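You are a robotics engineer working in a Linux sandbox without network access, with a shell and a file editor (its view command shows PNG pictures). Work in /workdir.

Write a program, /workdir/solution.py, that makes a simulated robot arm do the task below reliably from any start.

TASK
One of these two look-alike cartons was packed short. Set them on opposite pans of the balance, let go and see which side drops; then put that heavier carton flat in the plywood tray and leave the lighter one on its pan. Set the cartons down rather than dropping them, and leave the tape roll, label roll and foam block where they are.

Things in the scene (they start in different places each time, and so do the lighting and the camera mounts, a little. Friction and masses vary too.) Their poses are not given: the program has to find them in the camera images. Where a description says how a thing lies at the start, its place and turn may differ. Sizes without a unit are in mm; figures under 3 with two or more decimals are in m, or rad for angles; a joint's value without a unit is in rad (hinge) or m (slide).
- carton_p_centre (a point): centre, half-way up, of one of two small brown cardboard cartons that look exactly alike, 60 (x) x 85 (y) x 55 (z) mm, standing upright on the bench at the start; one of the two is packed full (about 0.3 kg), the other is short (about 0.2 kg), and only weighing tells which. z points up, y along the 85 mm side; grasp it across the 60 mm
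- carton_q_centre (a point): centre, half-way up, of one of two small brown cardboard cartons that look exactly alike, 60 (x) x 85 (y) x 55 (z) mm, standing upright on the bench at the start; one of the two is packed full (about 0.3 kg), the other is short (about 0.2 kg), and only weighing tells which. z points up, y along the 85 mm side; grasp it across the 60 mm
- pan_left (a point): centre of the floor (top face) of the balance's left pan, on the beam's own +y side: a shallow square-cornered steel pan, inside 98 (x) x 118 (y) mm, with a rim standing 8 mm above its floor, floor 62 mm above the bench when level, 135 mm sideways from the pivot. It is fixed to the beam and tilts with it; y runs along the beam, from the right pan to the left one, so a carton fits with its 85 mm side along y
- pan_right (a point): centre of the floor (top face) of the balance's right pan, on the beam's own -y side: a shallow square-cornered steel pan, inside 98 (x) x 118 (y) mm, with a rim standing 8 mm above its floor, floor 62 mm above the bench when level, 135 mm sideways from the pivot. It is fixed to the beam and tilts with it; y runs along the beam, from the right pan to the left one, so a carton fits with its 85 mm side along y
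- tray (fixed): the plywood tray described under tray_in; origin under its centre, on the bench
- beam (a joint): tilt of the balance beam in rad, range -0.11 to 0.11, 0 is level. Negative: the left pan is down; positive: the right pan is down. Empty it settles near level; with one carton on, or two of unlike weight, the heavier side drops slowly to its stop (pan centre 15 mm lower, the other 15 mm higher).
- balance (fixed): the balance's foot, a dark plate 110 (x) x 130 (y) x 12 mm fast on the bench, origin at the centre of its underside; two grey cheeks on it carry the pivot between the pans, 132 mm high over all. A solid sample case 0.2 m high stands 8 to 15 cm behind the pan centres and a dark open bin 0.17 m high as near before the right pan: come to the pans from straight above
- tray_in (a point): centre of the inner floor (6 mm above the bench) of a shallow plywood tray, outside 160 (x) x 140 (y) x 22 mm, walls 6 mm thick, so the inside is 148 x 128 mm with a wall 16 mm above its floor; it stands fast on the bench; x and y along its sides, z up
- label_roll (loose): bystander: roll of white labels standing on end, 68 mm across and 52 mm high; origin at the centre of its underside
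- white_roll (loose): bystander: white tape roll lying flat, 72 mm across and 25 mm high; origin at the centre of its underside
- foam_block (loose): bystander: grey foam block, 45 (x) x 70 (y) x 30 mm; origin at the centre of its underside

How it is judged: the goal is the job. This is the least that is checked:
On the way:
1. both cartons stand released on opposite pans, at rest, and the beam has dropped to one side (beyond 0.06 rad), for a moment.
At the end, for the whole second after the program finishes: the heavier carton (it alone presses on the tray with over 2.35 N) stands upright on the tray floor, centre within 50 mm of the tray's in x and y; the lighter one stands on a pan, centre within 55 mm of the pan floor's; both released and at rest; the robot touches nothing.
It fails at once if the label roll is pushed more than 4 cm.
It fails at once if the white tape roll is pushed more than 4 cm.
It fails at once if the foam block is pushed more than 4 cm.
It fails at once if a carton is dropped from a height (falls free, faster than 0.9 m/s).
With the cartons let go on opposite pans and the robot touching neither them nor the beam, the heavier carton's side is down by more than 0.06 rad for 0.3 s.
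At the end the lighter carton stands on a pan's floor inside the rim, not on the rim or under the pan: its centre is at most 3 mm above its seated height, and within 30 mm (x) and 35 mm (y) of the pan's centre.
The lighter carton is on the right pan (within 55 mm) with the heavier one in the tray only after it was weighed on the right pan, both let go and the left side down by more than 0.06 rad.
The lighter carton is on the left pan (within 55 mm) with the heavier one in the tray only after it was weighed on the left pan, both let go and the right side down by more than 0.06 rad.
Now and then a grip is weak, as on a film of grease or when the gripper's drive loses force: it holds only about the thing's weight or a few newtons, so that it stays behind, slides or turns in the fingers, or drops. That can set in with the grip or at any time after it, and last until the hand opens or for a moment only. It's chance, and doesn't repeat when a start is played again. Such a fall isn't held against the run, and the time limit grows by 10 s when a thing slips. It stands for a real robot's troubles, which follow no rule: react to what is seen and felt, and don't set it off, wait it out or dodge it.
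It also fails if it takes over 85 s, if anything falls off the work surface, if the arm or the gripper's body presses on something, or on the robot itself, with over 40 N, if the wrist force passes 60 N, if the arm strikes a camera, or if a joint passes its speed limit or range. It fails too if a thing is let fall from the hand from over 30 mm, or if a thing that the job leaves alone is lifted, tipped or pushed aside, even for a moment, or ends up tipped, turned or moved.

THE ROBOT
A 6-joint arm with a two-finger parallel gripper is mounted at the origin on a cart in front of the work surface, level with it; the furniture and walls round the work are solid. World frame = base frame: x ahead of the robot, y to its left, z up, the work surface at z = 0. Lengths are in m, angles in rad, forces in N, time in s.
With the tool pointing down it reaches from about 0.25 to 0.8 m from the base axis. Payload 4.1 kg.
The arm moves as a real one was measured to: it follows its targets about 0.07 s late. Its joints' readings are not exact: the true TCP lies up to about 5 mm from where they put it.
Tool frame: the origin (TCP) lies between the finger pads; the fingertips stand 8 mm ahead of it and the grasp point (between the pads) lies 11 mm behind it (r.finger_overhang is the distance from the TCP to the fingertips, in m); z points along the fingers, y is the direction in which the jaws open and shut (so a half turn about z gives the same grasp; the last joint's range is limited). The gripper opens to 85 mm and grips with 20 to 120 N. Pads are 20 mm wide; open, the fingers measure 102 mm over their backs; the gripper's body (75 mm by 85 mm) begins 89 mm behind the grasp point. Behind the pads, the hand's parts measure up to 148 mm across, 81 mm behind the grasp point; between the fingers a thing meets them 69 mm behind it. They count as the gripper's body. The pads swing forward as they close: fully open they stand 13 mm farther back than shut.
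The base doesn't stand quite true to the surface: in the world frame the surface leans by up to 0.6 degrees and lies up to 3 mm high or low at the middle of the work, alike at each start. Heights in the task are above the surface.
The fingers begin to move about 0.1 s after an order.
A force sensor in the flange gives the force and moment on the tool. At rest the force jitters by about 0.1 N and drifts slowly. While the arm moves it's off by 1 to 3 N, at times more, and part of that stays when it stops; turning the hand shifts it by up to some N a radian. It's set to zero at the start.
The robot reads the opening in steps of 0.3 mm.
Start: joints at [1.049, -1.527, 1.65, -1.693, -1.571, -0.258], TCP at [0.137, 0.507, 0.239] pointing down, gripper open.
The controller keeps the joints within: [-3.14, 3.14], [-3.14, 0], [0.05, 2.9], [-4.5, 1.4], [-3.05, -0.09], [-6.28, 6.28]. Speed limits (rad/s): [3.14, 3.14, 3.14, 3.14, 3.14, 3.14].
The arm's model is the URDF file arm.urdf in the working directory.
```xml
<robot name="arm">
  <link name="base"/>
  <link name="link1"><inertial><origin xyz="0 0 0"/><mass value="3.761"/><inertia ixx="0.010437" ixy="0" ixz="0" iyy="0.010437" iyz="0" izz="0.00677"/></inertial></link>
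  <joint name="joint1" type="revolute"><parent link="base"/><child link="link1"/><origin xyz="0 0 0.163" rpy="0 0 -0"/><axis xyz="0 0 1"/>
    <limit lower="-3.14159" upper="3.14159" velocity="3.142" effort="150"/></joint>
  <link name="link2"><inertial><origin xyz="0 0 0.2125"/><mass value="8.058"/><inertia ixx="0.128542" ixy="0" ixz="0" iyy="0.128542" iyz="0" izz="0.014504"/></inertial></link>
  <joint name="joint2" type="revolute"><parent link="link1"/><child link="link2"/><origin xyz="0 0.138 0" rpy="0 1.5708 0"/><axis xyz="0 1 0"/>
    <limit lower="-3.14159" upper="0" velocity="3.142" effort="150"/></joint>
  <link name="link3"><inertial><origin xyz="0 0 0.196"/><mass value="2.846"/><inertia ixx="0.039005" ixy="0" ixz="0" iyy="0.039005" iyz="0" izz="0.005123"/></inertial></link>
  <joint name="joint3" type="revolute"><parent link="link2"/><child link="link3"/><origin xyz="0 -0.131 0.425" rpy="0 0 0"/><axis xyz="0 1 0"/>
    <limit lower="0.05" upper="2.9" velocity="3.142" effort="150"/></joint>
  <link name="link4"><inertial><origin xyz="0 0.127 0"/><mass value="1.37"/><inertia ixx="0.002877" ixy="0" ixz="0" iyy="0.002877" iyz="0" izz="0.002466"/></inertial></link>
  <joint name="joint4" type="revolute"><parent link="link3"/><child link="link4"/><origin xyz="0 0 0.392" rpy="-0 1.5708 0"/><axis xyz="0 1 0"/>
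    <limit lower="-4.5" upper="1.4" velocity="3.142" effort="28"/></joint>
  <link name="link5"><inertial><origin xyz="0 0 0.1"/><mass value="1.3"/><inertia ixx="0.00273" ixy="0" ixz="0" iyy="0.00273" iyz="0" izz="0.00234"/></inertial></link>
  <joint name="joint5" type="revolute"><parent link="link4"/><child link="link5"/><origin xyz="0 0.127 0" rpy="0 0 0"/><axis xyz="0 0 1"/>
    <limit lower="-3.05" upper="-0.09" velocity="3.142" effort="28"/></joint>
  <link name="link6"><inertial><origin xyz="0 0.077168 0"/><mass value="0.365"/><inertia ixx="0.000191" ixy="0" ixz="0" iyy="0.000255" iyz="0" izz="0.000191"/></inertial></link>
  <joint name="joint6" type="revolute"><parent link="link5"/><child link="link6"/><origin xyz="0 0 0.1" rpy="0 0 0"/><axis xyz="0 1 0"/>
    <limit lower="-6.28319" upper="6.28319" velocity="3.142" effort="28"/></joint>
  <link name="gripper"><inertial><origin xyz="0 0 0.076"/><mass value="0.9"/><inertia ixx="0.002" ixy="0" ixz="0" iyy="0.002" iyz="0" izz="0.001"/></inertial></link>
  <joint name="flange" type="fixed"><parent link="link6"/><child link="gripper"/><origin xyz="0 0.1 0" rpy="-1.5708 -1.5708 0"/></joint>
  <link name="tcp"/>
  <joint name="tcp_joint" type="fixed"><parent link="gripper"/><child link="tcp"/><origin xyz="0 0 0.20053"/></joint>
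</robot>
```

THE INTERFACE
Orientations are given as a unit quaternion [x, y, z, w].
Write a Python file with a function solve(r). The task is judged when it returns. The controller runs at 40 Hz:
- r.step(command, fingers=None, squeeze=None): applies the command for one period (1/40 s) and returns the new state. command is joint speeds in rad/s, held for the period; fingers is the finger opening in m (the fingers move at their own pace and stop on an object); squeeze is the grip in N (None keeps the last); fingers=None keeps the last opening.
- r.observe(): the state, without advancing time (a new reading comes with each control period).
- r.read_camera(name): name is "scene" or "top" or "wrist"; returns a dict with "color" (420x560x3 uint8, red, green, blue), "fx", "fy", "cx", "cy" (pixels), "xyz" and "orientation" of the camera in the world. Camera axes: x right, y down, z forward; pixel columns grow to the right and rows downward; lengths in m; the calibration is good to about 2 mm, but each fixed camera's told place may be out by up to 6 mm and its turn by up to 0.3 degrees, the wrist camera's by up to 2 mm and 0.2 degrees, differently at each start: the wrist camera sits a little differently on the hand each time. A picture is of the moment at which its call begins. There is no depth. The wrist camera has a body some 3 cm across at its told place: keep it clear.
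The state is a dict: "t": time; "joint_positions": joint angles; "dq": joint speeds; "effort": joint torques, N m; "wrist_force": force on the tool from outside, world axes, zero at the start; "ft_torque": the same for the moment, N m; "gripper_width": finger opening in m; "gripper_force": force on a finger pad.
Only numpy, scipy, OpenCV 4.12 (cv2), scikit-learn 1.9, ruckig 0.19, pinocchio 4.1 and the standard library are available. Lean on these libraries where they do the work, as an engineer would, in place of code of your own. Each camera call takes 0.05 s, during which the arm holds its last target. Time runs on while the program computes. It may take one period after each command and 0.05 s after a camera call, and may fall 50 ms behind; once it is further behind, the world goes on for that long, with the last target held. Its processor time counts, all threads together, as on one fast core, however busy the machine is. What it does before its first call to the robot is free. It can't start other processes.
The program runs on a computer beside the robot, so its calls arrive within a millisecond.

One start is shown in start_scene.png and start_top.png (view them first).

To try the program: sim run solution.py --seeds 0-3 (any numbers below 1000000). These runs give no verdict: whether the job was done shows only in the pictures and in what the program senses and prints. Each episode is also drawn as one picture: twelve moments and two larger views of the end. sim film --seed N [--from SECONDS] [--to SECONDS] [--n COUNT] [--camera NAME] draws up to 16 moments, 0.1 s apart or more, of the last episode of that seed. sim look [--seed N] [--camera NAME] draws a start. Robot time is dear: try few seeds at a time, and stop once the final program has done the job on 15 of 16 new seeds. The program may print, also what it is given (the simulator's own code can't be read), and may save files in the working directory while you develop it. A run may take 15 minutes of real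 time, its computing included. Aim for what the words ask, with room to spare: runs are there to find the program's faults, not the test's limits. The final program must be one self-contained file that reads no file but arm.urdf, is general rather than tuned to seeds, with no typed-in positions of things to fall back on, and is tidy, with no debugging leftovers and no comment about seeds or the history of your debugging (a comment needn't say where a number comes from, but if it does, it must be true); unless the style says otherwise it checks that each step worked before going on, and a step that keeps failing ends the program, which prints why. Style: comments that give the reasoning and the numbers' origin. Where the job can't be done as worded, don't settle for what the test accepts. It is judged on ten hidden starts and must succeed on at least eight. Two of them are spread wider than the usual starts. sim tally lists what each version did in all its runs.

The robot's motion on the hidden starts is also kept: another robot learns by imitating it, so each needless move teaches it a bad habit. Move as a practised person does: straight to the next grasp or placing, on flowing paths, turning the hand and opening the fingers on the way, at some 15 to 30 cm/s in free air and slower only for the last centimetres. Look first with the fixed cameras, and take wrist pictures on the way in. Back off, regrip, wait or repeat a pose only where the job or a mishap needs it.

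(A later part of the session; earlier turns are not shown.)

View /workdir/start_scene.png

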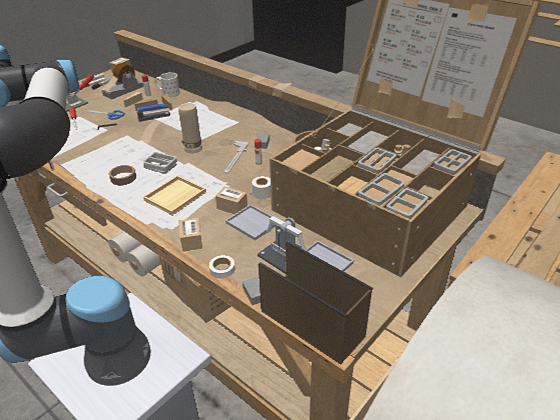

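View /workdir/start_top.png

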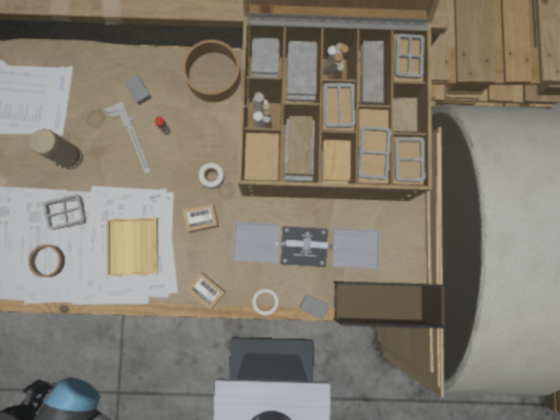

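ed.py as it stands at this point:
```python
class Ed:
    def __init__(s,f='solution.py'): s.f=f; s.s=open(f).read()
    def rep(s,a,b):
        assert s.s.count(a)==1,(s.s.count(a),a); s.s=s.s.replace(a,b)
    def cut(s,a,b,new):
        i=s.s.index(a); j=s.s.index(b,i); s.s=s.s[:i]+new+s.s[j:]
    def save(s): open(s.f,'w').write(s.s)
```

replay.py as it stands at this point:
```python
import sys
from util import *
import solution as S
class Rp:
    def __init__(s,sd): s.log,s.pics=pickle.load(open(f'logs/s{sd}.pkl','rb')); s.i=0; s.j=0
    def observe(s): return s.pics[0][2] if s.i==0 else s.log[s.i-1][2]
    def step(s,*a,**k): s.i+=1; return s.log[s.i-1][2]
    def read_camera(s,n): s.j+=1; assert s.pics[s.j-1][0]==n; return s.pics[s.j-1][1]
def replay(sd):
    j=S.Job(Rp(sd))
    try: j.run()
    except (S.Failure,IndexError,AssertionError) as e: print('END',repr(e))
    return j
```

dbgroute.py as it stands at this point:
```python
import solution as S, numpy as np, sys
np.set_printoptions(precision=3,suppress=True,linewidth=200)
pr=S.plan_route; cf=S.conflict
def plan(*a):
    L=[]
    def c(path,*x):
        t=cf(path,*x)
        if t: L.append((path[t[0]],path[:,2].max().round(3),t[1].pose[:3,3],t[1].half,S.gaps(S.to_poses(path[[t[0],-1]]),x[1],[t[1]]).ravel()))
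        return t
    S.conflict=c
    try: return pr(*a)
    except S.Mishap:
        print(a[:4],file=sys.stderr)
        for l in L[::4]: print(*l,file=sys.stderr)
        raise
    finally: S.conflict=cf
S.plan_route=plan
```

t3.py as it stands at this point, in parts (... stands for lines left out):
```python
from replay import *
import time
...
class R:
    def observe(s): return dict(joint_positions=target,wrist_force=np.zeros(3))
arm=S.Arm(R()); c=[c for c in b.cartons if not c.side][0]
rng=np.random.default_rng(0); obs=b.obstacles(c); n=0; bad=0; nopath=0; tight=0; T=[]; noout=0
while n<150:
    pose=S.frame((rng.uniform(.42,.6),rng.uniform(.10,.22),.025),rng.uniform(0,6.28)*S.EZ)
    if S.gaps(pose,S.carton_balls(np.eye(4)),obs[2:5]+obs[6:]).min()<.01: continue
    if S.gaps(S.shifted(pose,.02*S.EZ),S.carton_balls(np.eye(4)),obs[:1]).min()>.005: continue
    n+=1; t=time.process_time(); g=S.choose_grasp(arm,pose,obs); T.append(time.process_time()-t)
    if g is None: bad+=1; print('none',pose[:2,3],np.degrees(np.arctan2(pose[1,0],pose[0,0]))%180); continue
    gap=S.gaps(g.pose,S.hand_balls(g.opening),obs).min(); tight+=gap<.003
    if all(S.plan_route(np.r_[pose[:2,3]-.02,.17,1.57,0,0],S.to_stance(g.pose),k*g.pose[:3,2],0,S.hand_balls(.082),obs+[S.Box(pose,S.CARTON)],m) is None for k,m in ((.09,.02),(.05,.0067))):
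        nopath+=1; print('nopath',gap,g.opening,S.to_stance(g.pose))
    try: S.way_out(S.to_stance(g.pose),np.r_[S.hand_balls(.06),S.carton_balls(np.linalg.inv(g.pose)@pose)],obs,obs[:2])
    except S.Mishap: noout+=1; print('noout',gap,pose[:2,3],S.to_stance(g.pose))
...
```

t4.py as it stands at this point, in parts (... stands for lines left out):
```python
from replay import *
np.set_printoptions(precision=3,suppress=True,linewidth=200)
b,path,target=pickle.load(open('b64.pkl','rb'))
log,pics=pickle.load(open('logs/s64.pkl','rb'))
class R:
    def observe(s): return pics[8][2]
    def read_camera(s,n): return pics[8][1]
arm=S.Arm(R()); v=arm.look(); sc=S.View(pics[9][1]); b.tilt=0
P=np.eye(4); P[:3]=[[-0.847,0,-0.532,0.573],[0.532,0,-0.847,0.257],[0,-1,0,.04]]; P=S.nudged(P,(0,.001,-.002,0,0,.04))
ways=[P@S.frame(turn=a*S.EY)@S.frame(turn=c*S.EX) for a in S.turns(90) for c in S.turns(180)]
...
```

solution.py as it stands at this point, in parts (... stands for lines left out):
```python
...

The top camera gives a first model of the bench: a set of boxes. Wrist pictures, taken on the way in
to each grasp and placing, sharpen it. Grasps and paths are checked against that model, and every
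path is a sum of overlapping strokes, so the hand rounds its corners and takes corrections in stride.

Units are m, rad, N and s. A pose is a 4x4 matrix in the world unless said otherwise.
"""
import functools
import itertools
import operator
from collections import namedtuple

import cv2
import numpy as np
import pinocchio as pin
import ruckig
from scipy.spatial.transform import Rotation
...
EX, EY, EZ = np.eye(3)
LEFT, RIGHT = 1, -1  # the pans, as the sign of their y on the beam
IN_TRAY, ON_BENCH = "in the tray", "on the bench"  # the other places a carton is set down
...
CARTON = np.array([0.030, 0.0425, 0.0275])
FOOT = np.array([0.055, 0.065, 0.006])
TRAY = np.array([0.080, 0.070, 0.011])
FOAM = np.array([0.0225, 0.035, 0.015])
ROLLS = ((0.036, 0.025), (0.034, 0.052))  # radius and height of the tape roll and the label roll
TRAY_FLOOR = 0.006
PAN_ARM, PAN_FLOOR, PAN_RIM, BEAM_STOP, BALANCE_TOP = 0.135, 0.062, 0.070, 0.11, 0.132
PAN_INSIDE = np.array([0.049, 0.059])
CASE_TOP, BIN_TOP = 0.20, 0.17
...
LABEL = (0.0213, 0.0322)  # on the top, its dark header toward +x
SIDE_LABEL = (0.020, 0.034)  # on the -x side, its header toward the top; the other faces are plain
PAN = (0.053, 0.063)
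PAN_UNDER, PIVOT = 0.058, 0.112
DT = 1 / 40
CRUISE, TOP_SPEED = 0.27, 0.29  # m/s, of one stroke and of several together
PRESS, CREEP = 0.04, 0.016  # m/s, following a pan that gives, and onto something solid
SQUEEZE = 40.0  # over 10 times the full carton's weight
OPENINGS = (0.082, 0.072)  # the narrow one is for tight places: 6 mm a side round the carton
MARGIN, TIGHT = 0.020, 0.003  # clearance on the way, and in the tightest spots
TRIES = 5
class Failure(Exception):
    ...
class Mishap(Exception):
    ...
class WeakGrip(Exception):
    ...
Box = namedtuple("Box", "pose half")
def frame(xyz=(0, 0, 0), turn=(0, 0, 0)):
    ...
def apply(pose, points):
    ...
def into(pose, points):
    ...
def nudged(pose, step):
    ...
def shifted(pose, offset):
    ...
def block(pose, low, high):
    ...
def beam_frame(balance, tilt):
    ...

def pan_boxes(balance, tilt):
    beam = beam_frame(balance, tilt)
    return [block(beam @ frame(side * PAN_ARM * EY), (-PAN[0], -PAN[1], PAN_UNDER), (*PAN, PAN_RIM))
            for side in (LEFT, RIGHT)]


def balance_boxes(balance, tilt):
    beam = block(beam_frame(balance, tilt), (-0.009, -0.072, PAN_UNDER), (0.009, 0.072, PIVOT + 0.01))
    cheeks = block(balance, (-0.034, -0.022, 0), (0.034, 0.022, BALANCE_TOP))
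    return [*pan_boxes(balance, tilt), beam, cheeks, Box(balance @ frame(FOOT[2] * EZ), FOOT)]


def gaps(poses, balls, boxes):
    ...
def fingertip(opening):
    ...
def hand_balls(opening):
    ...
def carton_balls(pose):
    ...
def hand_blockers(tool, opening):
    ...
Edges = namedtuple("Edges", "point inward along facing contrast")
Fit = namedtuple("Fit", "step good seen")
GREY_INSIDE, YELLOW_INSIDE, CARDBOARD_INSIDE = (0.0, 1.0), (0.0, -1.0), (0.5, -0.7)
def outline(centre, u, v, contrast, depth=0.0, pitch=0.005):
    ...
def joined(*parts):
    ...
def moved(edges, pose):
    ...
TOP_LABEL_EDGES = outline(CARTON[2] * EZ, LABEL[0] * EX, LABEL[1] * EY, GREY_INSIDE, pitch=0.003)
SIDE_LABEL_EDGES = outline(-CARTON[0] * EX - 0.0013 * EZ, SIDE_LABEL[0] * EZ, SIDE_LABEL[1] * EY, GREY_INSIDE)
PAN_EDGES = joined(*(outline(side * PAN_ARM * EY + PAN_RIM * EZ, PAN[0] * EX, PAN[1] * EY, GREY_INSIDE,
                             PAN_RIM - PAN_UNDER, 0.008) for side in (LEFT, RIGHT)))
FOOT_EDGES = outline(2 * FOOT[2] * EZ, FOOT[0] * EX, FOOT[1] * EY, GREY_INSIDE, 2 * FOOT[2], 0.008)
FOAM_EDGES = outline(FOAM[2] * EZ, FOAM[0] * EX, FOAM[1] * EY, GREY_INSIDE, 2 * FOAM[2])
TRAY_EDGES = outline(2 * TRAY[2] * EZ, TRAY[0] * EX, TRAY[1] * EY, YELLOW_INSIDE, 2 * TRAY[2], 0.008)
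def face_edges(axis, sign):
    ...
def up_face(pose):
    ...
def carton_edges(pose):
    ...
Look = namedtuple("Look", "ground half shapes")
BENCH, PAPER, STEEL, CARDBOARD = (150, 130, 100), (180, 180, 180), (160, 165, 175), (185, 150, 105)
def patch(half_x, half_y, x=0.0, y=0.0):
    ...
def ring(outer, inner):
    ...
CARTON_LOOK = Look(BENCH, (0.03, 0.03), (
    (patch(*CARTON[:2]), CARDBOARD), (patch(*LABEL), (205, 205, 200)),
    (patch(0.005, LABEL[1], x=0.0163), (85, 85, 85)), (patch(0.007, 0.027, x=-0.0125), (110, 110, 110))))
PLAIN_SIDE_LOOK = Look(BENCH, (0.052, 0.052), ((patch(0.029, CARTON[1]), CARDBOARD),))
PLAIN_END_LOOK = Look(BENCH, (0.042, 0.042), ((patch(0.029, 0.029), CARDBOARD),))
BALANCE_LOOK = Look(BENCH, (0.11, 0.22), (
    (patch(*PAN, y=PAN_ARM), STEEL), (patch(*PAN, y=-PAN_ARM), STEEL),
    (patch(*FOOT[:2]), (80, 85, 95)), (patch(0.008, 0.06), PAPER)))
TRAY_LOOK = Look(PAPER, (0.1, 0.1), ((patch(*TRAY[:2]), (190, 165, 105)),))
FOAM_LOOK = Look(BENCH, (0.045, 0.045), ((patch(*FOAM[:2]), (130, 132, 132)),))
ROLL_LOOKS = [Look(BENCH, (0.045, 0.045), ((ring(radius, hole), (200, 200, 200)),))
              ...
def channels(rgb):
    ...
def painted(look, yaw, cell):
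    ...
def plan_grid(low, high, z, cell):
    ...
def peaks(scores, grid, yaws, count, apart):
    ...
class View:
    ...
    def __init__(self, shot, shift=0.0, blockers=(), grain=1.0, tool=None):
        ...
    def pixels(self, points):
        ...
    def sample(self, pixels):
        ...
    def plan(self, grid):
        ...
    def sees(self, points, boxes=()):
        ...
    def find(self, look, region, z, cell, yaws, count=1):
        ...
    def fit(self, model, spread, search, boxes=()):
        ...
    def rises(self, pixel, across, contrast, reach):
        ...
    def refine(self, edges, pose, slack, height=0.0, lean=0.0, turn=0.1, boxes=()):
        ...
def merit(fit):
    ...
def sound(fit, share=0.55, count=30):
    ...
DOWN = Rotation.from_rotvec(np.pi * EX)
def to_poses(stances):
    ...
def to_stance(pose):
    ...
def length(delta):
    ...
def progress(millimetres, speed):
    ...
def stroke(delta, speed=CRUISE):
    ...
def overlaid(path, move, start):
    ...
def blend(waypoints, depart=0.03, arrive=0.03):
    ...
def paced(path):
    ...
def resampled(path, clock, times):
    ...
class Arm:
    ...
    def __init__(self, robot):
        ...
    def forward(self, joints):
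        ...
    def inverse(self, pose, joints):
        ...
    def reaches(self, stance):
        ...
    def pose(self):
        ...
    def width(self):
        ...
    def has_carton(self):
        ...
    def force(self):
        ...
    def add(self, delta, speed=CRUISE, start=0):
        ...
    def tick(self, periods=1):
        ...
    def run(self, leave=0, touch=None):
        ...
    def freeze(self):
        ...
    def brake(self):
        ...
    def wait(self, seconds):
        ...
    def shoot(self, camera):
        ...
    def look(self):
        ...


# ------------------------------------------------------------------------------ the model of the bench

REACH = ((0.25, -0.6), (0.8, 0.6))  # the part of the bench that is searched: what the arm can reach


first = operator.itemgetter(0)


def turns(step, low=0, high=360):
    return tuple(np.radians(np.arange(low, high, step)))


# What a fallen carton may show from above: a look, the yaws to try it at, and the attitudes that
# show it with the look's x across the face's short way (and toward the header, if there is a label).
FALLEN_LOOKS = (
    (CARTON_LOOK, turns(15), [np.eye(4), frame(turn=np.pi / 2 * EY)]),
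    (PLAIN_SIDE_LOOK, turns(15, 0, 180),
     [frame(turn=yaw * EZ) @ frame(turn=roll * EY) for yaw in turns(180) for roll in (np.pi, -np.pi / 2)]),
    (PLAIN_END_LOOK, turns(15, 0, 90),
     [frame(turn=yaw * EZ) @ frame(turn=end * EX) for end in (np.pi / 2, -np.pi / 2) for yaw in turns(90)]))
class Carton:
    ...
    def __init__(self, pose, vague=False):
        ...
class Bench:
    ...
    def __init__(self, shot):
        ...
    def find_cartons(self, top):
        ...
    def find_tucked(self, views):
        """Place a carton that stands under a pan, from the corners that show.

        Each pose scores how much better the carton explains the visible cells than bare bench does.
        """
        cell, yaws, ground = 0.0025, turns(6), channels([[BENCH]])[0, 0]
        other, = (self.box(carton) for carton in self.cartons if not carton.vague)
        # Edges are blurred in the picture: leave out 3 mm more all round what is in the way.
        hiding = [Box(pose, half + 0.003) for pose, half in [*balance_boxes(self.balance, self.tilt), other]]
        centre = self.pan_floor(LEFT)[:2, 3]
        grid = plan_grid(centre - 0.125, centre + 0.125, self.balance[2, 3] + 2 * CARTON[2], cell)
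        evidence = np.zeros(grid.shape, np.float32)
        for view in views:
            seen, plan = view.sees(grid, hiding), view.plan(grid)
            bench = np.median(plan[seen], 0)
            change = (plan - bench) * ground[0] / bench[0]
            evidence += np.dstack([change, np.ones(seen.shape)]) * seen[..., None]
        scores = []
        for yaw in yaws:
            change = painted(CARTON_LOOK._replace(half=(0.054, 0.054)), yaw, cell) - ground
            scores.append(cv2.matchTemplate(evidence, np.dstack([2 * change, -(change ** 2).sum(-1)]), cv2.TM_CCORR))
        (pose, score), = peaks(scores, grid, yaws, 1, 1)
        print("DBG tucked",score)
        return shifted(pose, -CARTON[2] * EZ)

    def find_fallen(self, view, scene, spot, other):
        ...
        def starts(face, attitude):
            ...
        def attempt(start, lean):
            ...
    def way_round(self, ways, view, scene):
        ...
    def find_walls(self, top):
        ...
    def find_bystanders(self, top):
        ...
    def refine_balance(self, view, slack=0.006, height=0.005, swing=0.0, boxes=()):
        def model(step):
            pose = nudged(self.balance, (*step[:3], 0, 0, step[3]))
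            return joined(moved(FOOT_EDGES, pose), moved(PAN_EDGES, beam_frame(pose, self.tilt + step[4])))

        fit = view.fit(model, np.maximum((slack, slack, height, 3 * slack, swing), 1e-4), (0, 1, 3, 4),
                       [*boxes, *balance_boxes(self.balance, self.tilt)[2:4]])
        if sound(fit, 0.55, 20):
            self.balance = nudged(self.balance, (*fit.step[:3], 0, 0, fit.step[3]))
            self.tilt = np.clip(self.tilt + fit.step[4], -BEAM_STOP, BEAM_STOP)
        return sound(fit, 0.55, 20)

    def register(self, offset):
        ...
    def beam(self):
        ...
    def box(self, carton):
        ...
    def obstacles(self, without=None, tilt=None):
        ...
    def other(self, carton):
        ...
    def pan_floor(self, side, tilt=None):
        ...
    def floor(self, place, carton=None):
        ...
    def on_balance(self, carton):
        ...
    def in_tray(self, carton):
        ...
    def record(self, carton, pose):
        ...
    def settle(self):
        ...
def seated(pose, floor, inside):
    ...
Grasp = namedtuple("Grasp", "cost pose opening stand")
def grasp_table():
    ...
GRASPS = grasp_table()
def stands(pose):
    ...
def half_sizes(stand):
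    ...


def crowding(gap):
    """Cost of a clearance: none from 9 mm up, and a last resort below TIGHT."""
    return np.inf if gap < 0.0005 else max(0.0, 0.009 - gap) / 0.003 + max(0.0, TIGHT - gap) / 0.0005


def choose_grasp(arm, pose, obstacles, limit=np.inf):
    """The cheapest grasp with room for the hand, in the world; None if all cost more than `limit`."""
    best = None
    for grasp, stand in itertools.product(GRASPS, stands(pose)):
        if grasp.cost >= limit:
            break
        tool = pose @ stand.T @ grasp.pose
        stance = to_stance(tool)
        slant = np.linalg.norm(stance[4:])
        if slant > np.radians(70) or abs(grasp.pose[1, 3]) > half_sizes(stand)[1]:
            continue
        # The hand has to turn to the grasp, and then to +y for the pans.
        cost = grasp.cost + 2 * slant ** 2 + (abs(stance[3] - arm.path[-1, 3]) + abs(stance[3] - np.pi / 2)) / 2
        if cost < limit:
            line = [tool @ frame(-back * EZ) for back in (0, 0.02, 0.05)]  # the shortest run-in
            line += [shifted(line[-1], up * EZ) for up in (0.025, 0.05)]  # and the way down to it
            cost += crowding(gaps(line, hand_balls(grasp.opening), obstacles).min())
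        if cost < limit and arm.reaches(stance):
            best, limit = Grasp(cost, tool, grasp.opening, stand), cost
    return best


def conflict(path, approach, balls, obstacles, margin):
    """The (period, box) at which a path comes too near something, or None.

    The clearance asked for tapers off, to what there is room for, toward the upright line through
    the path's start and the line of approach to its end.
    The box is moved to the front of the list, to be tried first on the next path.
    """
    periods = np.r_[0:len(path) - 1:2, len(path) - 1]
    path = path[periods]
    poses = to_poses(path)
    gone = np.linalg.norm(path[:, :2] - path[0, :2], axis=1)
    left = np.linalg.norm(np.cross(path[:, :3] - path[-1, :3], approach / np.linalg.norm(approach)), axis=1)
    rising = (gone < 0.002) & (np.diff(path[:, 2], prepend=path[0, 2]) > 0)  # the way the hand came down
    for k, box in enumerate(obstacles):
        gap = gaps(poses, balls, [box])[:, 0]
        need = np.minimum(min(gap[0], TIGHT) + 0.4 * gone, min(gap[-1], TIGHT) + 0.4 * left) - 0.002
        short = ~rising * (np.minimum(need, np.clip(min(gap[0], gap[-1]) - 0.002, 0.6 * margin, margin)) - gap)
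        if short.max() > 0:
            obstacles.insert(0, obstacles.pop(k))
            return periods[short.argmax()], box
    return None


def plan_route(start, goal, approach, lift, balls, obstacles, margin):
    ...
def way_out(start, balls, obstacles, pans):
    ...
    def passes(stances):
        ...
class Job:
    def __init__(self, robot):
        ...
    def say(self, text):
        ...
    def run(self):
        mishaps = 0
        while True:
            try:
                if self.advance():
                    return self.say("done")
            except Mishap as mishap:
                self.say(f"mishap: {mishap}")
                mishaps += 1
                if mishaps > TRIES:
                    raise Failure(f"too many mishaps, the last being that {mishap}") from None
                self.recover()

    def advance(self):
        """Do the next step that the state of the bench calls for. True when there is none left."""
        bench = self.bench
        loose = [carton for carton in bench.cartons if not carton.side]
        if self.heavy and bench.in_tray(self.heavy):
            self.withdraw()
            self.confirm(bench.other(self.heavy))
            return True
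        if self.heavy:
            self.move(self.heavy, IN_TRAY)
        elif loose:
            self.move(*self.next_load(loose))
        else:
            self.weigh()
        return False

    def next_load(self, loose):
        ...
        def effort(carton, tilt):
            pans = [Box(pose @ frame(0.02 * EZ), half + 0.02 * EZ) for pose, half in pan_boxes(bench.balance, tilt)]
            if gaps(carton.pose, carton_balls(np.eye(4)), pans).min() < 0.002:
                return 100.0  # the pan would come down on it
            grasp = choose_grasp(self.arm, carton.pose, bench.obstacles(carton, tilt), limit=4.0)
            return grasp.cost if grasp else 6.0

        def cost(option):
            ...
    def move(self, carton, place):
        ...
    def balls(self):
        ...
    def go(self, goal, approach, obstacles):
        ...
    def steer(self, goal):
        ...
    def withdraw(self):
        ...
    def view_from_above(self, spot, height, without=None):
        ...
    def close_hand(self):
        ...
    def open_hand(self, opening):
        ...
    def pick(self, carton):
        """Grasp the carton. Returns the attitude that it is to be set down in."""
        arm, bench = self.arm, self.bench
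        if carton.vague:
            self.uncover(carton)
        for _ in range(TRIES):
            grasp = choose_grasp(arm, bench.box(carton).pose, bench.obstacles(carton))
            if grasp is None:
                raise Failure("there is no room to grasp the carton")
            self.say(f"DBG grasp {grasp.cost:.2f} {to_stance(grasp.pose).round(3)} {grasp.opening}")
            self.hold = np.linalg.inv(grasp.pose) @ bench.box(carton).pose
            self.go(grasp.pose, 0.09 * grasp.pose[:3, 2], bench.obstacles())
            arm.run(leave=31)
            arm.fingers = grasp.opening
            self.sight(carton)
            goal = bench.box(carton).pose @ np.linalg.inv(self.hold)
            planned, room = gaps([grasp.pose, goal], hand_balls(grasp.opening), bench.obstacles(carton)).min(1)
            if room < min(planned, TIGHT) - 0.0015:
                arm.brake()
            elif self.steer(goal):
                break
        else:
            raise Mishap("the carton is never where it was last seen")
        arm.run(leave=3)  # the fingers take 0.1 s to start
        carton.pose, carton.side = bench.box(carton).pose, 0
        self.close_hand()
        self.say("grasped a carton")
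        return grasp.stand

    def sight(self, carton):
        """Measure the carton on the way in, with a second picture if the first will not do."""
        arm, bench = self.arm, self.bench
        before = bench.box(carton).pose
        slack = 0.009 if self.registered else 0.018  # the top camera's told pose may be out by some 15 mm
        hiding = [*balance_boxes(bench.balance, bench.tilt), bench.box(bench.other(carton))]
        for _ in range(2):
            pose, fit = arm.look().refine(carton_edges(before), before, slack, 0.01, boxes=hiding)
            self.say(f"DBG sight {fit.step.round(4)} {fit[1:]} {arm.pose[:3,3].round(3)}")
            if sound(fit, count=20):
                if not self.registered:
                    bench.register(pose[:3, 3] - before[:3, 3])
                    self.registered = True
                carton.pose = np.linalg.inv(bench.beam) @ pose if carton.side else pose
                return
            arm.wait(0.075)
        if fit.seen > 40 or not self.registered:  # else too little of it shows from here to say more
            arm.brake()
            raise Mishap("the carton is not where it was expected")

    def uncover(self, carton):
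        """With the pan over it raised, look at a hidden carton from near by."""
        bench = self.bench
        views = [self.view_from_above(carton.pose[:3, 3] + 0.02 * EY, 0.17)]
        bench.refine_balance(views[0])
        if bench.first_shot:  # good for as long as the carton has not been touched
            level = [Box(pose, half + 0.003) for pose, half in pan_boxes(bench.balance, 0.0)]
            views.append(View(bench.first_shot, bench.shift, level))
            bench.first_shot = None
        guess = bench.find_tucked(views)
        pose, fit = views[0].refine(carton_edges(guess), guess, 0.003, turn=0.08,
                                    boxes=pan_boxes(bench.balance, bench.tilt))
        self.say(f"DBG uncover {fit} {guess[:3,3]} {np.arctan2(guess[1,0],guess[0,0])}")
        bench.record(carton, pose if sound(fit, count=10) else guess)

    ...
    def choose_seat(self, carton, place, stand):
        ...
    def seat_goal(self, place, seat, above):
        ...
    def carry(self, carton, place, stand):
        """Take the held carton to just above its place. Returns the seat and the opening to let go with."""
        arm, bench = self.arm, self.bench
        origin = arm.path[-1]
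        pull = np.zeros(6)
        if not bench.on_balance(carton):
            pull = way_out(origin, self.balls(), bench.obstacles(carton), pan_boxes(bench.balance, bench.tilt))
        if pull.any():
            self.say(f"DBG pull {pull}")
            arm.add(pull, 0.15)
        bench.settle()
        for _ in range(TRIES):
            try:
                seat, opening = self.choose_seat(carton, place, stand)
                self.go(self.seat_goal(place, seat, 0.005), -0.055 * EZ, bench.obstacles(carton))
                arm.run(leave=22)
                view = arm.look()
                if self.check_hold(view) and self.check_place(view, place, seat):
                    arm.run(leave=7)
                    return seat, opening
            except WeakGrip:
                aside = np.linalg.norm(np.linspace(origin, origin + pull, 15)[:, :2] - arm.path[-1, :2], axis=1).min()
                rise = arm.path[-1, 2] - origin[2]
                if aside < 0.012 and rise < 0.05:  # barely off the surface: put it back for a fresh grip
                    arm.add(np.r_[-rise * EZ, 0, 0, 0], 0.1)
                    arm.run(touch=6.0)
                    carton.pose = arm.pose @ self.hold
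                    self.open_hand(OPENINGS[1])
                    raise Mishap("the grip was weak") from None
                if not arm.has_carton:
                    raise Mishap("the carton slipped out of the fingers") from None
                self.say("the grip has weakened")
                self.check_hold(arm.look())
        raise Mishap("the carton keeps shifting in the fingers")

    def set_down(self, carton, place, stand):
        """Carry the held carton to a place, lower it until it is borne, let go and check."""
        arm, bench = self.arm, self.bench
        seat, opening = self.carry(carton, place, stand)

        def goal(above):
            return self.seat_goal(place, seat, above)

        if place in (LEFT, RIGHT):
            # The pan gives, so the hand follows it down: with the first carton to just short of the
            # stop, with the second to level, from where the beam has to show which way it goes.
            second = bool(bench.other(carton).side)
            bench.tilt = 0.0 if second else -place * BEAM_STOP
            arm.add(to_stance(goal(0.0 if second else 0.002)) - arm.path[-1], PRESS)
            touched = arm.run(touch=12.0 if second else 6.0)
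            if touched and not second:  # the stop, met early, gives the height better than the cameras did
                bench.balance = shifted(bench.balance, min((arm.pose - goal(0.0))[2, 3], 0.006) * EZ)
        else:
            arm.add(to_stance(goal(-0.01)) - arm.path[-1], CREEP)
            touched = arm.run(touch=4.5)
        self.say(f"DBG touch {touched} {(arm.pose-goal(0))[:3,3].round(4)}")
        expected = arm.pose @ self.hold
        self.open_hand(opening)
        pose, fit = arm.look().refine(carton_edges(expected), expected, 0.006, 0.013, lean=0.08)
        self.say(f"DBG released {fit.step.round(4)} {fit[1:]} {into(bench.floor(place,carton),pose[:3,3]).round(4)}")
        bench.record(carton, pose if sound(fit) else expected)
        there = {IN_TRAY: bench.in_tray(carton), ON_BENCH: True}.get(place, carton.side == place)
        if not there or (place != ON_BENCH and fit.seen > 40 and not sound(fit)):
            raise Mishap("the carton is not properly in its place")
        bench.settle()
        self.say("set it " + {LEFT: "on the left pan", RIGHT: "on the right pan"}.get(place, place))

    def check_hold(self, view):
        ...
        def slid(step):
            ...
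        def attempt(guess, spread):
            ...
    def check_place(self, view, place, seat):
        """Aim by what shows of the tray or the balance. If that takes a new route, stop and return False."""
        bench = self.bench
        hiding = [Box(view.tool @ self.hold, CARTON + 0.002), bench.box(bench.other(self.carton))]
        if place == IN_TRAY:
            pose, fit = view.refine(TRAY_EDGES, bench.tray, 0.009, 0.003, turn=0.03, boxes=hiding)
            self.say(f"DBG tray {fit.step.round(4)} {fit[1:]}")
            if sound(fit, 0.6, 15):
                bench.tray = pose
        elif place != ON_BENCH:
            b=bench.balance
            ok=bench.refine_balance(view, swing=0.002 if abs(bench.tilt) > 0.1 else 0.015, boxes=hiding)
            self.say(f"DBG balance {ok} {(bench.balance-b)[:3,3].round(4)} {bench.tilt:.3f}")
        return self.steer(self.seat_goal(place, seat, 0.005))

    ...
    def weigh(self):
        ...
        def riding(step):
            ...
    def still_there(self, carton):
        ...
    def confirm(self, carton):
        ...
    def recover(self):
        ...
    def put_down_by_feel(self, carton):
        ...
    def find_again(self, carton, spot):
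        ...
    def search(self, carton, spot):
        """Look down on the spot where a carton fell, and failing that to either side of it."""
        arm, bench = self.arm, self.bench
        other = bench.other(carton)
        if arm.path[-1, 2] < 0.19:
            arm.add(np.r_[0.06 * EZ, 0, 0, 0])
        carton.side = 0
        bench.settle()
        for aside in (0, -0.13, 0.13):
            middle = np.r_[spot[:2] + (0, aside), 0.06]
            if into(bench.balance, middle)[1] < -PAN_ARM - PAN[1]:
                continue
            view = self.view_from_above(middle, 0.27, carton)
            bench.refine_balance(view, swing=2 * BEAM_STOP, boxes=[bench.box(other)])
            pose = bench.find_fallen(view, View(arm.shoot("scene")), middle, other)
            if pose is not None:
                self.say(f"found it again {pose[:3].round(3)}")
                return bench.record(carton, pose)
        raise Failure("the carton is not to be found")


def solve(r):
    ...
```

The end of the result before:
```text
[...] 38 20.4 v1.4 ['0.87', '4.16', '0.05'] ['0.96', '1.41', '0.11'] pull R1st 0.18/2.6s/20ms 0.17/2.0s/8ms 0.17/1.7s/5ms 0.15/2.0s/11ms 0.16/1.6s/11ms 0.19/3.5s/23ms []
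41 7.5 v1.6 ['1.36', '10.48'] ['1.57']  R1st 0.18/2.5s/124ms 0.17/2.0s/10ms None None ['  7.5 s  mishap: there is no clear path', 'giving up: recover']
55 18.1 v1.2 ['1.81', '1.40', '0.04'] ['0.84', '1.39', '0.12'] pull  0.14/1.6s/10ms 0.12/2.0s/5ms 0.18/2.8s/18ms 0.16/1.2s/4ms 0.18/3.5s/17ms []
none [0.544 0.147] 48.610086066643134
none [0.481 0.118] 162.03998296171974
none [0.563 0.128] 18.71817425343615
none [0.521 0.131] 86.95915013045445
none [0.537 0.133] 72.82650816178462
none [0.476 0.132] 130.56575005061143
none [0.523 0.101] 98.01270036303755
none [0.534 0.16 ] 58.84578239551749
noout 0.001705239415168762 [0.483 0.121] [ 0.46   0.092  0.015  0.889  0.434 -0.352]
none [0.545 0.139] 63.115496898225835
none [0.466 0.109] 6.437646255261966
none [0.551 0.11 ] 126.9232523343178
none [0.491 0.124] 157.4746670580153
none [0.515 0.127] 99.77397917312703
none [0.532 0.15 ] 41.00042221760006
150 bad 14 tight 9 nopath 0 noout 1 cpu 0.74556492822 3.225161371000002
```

```bash
cd /workdir && python - <<'E'
from ed import Ed
e=Ed()
e.rep('''            line = [tool @ frame(-back * EZ) for back in (0, 0.02, 0.05)]  # the shortest run-in
            line += [shifted(line[-1], up * EZ) for up in (0.025, 0.05)]  # and the way down to it
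''','''            line = [tool @ frame(-back * EZ) for back in (0, 0.02, 0.05)]  # the shortest run-in
''')
e.save()
e=Ed('dbgroute.py')
e.rep('''    try: return pr(*a)
    except S.Mishap:
''','''    try:
        p=pr(*a)
        if p is not None: return p
''')
e.rep("        raise\n","")
e.save()
E
python -c "
import dbgroute,sys
sys.argv=['m','41']; exec(open('mock.py').read())" | tail -3
```

```text
  7.5 s  mishap: there is no clear path
giving up: recover

(array([0.546, 0.199, 0.17 , 1.571, 0.   , 0.   ]), array([0.604, 0.187, 0.023, 2.932, 0.08 , 0.376]), array([-0.033,  0.007, -0.083]), np.float64(0.0))
[0.626 0.182 0.09  2.885 0.077 0.363] 0.17 [ 0.737 -0.141  0.1  ] [0.075 0.254 0.1  ] [0.001 0.017]
[0.637 0.18  0.11  2.932 0.08  0.376] 0.17 [ 0.737 -0.141  0.1  ] [0.075 0.254 0.1  ] [-0.013  0.017]
[0.637 0.18  0.11  2.932 0.08  0.376] 0.17 [ 0.737 -0.141  0.1  ] [0.075 0.254 0.1  ] [-0.013  0.017]
[0.637 0.18  0.11  2.932 0.08  0.376] 0.179 [ 0.737 -0.141  0.1  ] [0.075 0.254 0.1  ] [-0.013  0.017]
[0.637 0.18  0.11  2.932 0.08  0.376] 0.203 [ 0.737 -0.141  0.1  ] [0.075 0.254 0.1  ] [-0.013  0.017]
[0.637 0.18  0.113 2.932 0.08  0.376] 0.227 [ 0.737 -0.141  0.1  ] [0.075 0.254 0.1  ] [-0.013  0.017]
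[0.637 0.18  0.11  2.932 0.08  0.376] 0.251 [ 0.737 -0.141  0.1  ] [0.075 0.254 0.1  ] [-0.013  0.017]
[0.637 0.18  0.11  2.932 0.08  0.376] 0.287 [ 0.737 -0.141  0.1  ] [0.075 0.254 0.1  ] [-0.013  0.017]
[0.637 0.18  0.11  2.932 0.08  0.376] 0.31 [ 0.737 -0.141  0.1  ] [0.075 0.254 0.1  ] [-0.013  0.017]
[0.637 0.18  0.11  2.932 0.08  0.376] 0.328 [ 0.737 -0.141  0.1  ] [0.075 0.254 0.1  ] [-0.013  0.017]
(array([0.546, 0.199, 0.17 , 1.571, 0.   , 0.   ]), array([0.604, 0.187, 0.023, 2.932, 0.08 , 0.376]), array([-0.018,  0.004, -0.046]), np.float64(0.0))
[0.617 0.184 0.075 2.845 0.075 0.351] 0.17 [0.541 0.165 0.079] [0.053 0.063 0.006] [0.002 0.005]
[0.622 0.183 0.104 2.931 0.08  0.375] 0.17 [ 0.737 -0.141  0.1  ] [0.075 0.254 0.1  ] [0.002 0.017]
[0.622 0.183 0.105 2.931 0.08  0.375] 0.17 [ 0.737 -0.141  0.1  ] [0.075 0.254 0.1  ] [0.002 0.017]
[0.622 0.183 0.105 2.931 0.08  0.375] 0.17 [ 0.737 -0.141  0.1  ] [0.075 0.254 0.1  ] [0.002 0.017]
[0.622 0.183 0.109 2.931 0.08  0.375] 0.183 [ 0.737 -0.141  0.1  ] [0.075 0.254 0.1  ] [0.002 0.017]
[0.622 0.183 0.115 2.93  0.08  0.375] 0.207 [ 0.737 -0.141  0.1  ] [0.075 0.254 0.1  ] [0.002 0.017]
[0.622 0.183 0.109 2.931 0.08  0.375] 0.243 [ 0.737 -0.141  0.1  ] [0.075 0.254 0.1  ] [0.002 0.017]
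[0.622 0.183 0.108 2.931 0.08  0.375] 0.267 [ 0.737 -0.141  0.1  ] [0.075 0.254 0.1  ] [0.002 0.017]
[0.622 0.183 0.109 2.931 0.08  0.375] 0.291 [ 0.737 -0.141  0.1  ] [0.075 0.254 0.1  ] [0.002 0.017]
[0.622 0.183 0.109 2.931 0.08  0.375] 0.309 [ 0.737 -0.141  0.1  ] [0.075 0.254 0.1  ] [0.002 0.017]
[0.622 0.183 0.114 2.931 0.08  0.375] 0.315 [ 0.737 -0.141  0.1  ] [0.075 0.254 0.1  ] [0.002 0.017]
```

```bash
cd /workdir && python - <<'E'
from ed import Ed
e=Ed()
e.rep("import functools\n","import bisect\nimport functools\n")
e.cut("def choose_grasp(","def conflict(",'''def ranked_grasps(pose, obstacles, yaw, limit):
    """Grasps with room for a hand that is now at `yaw`, in the world, cheapest first."""
    waiting = []  # the table's cost is a lower bound, so these can go once the table has passed them
    for grasp, stand in itertools.product(GRASPS, stands(pose)):
        if grasp.cost >= limit:
            break
        while waiting and waiting[0].cost <= grasp.cost:
            yield waiting.pop(0)
        tool = pose @ stand.T @ grasp.pose
        stance = to_stance(tool)
        slant = np.linalg.norm(stance[4:])
        if slant > np.radians(70) or abs(grasp.pose[1, 3]) > half_sizes(stand)[1]:
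            continue
        # The hand has to turn to the grasp, and then to +y for the pans.
        cost = grasp.cost + 2 * slant ** 2 + (abs(stance[3] - yaw) + abs(stance[3] - np.pi / 2)) / 2
        if cost < limit:
            run_in = [tool @ frame(-back * EZ) for back in (0, 0.02, 0.05)]
            cost += crowding(gaps(run_in, hand_balls(grasp.opening), obstacles).min())
        if cost < limit:
            bisect.insort(waiting, Grasp(cost, tool, grasp.opening, stand), key=first)
    yield from waiting


def usable_grasps(arm, pose, obstacles, limit=np.inf):
    ranked = ranked_grasps(pose, obstacles, arm.path[-1, 3], limit)
    return (grasp for grasp in ranked if arm.reaches(to_stance(grasp.pose)))


''')
e.rep("grasp = choose_grasp(self.arm, carton.pose, bench.obstacles(carton, tilt), limit=4.0)","grasp = next(usable_grasps(self.arm, carton.pose, bench.obstacles(carton, tilt), limit=4.0), None)")
e.cut('''            grasp = choose_grasp(arm, bench.box''','''            self.hold = np.linalg''','''            grasp = self.head_for(carton)
            self.say(f"DBG grasp {grasp.cost:.2f} {to_stance(grasp.pose).round(3)} {grasp.opening}")
''')
e.rep('''            self.go(grasp.pose, 0.09 * grasp.pose[:3, 2], bench.obstacles())
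''','')
e.rep('''    def sight(self, carton):''','''    def head_for(self, carton):
        """Queue a route to the best grasp that there is one to, and return that grasp."""
        bench = self.bench
        for grasp in itertools.islice(usable_grasps(self.arm, bench.box(carton).pose, bench.obstacles(carton)), 10):
            with contextlib.suppress(Mishap):
                self.go(grasp.pose, 0.09 * grasp.pose[:3, 2], bench.obstacles())
                return grasp
        raise Failure("there is no room to grasp the carton")

    def sight(self, carton):''')
e.rep("import functools\n","import contextlib\nimport functools\n")
e.save()
e=Ed('t3.py'); e.rep("g=S.choose_grasp(arm,pose,obs)","g=next(S.usable_grasps(arm,pose,obs),None)"); e.save()
E
python --version; python mock.py | cut -c1-150 | awk 'NR<8 || /None|giving|R1st/'; python t3.py
```

```text
Python 3.13.15
i0 17.1 v1.4 ['0.16', '0.73', '0.08'] ['0.14', '0.68', '0.12']   0.14/2.1s/6ms 0.12/1.7s/5ms 0.18/2.7s/18ms 0.20/2.1s/5ms 0.14/2.5s/15ms []
i1 18.3 v1.0 ['0.20', '1.14', '0.03'] ['0.05', '1.14', '0.13'] pull  0.14/1.6s/11ms 0.12/1.9s/8ms 0.18/2.9s/17ms 0.16/1.2s/6ms 0.18/3.6s/30ms []
i2 18.7 v0.7 ['0.14', '0.42', '0.04'] ['0.02', '0.42', '0.12']   0.14/2.1s/7ms 0.13/2.1s/14ms 0.18/3.1s/33ms 0.20/2.1s/6ms 0.13/2.9s/12ms []
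i3 18.0 v1.4 ['0.60', '0.09', '0.05'] ['0.80', '0.16', '0.12']   0.14/2.0s/6ms 0.12/1.8s/11ms 0.18/2.8s/14ms 0.16/1.2s/4ms 0.18/3.8s/16ms []
i4 18.3 v1.7 ['1.31', '0.45', '0.03'] ['0.63', '0.47', '0.25'] pull  0.14/1.6s/4ms 0.12/1.8s/5ms 0.25/3.2s/28ms 0.20/2.1s/3ms 0.14/2.5s/5ms []
i5 17.1 v1.7 ['0.13', '0.67', '0.08'] ['0.28', '0.73', '0.27']   0.14/1.6s/4ms 0.12/1.6s/3ms 0.18/2.6s/8ms 0.16/1.2s/2ms 0.19/3.6s/12ms []
i6 17.5 v1.1 ['0.47', '1.38', '0.06'] ['0.27', '1.35', '0.13']   0.14/1.6s/4ms 0.13/2.0s/3ms 0.18/2.9s/11ms 0.20/2.1s/3ms 0.14/2.4s/6ms []
27 16.8 v1.7 ['5.50', '1.06', '0.13'] ['1.26', '0.96', '0.33'] pull R1st 0.19/2.5s/22ms 0.16/2.2s/14ms 0.16/1.9s/13ms 0.16/1.2s/5ms 0.14/2.4s/10ms []
30 20.4 v2.3 ['1.31', '10.04', '1.49'] ['0.96', '0.76', '0.15'] pull R1st 0.17/2.5s/18ms 0.17/2.0s/6ms 0.17/3.4s/10ms 0.16/1.6s/9ms 0.15/1.4s/5ms 0.14
38 20.4 v1.4 ['0.87', '4.16', '0.05'] ['0.96', '1.41', '0.11'] pull R1st 0.18/2.6s/42ms 0.17/2.0s/18ms 0.17/1.7s/11ms 0.15/2.0s/17ms 0.16/1.6s/10ms 0.
41 19.9 v1.6 ['1.36', '11.28', '0.06'] ['1.57', '1.39', '0.32'] pull R1st 0.18/2.5s/28ms 0.17/2.0s/12ms None None None None None None 0.17/1.7s/8ms 0.
none [0.537 0.133] 72.82650816178462
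none [0.523 0.101] 98.01270036303755
noout 0.001705239415168762 [0.483 0.121] [ 0.46   0.092  0.015  0.889  0.434 -0.352]
none [0.545 0.139] 63.115496898225835
none [0.551 0.11 ] 126.9232523343178
none [0.515 0.127] 99.77397917312703
150 bad 5 tight 8 nopath 0 noout 1 cpu 1.0154274154266656 2.9973752410000003
```

```bash
cd /workdir && python - <<'E'
from ed import Ed
import re,shutil
e=Ed()
e.cut('''        mishaps = 0
''','''    def advance''','''        mishap = None
        for _ in range(TRIES + 1):
            try:
                if mishap:
                    self.recover()
                while not self.advance():
                    pass
                return self.say("done")
            except Mishap as error:
                mishap = str(error)
                self.say(f"mishap: {mishap}")
        raise Failure(f"too many mishaps, the last being that {mishap}")

''')
e.rep('''        pose, fit = arm.look().refine(carton_edges(expected), expected, 0.006, 0.013, lean=0.08)
''','''        pose, fit = arm.look().refine(carton_edges(expected), expected, 0.006, 0.013, lean=0.08,
                                      boxes=pivot_boxes(bench.balance, bench.tilt))
''')
e.cut("def balance_boxes","def gaps",'''def pivot_boxes(balance, tilt):
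    """The beam between the pans, and the cheeks that carry it."""
    return [block(beam_frame(balance, tilt), (-0.009, -0.072, PAN_UNDER), (0.009, 0.072, PIVOT + 0.01)),
            block(balance, (-0.034, -0.022, 0), (0.034, 0.022, BALANCE_TOP))]


def balance_boxes(balance, tilt):
    return [*pan_boxes(balance, tilt), *pivot_boxes(balance, tilt), Box(balance @ frame(FOOT[2] * EZ), FOOT)]


''')
e.rep("[*boxes, *balance_boxes(self.balance, self.tilt)[2:4]]","[*boxes, *pivot_boxes(self.balance, self.tilt)]")
e.rep('''

first = operator.itemgetter(0)

''','\n')
e.rep('''TRIES = 5

''','''TRIES = 5

first = operator.itemgetter(0)

''')
e.save(); shutil.copy('solution.py','dbg_solution.py')
e.s=re.sub(r'(?m)^ *(self\.say\(f"DBG|print\("DBG).*\n','',e.s)
e.rep('''            b=bench.balance
            ok=bench.refine''','''            bench.refine''')
e.rep("(pose, score), = peaks(scores, grid, yaws, 1, 1)","(pose, _), = peaks(scores, grid, yaws, 1, 1)")
e.rep('''                self.say(f"found it again {pose[:3].round(3)}")
''','''                self.say("found the carton again")
''')
e.rep('''        pull = np.zeros(6)
        if not bench.on_balance(carton):
            pull = way_out(origin, self.balls(), bench.obstacles(carton), pan_boxes(bench.balance, bench.tilt))
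        if pull.any():
''','''        pull = np.zeros(6)
        if not bench.on_balance(carton):
            pull = way_out(origin, self.balls(), bench.obstacles(carton), pan_boxes(bench.balance, bench.tilt))
        if pull.any():  # out from under a pan
''')
e.rep('''            touched = arm.run(touch=4.5)
''','''            arm.run(touch=4.5)
''')
e.save()
E
grep -n "DBG\|seed" solution.py; awk 'length>120{print FILENAME": "FNR": "length}' solution.py; python -m pyflakes solution.py 2>&1 | head
cat > t5.py <<'E'
from replay import *
b,_,_=pickle.load(open('b64.pkl','rb'))
log,pics=pickle.load(open('logs/s64.pkl','rb'))
ims=[]
for n,c,s in pics:
    if n!='wrist': continue
    P=S.apply(b.balance,np.array([[x,0,S.PIVOT] for x in (-.03,-.015,0,.015,.03)])); uv=proj(c,P)
    if 20<uv[2,0]<540 and 20<uv[2,1]<400:
        im=c['color'].copy()
        for u in uv: cv2.circle(im,tuple(int(round(k)) for k in u),2,(255,0,0),-1)
        ims.append(im)
print(len(ims)); save('a.png',np.hstack(ims[:3]))
E
python t5.py
```

View /workdir/a.png

```text
0
Traceback (most recent call last):
  File "/workdir/t5.py", line 12, in <module>
    print(len(ims)); save('a.png',np.hstack(ims[:3]))
                                  ~~~~~~~~~^^^^^^^^^
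ValueError: need at least one array to concatenate
```

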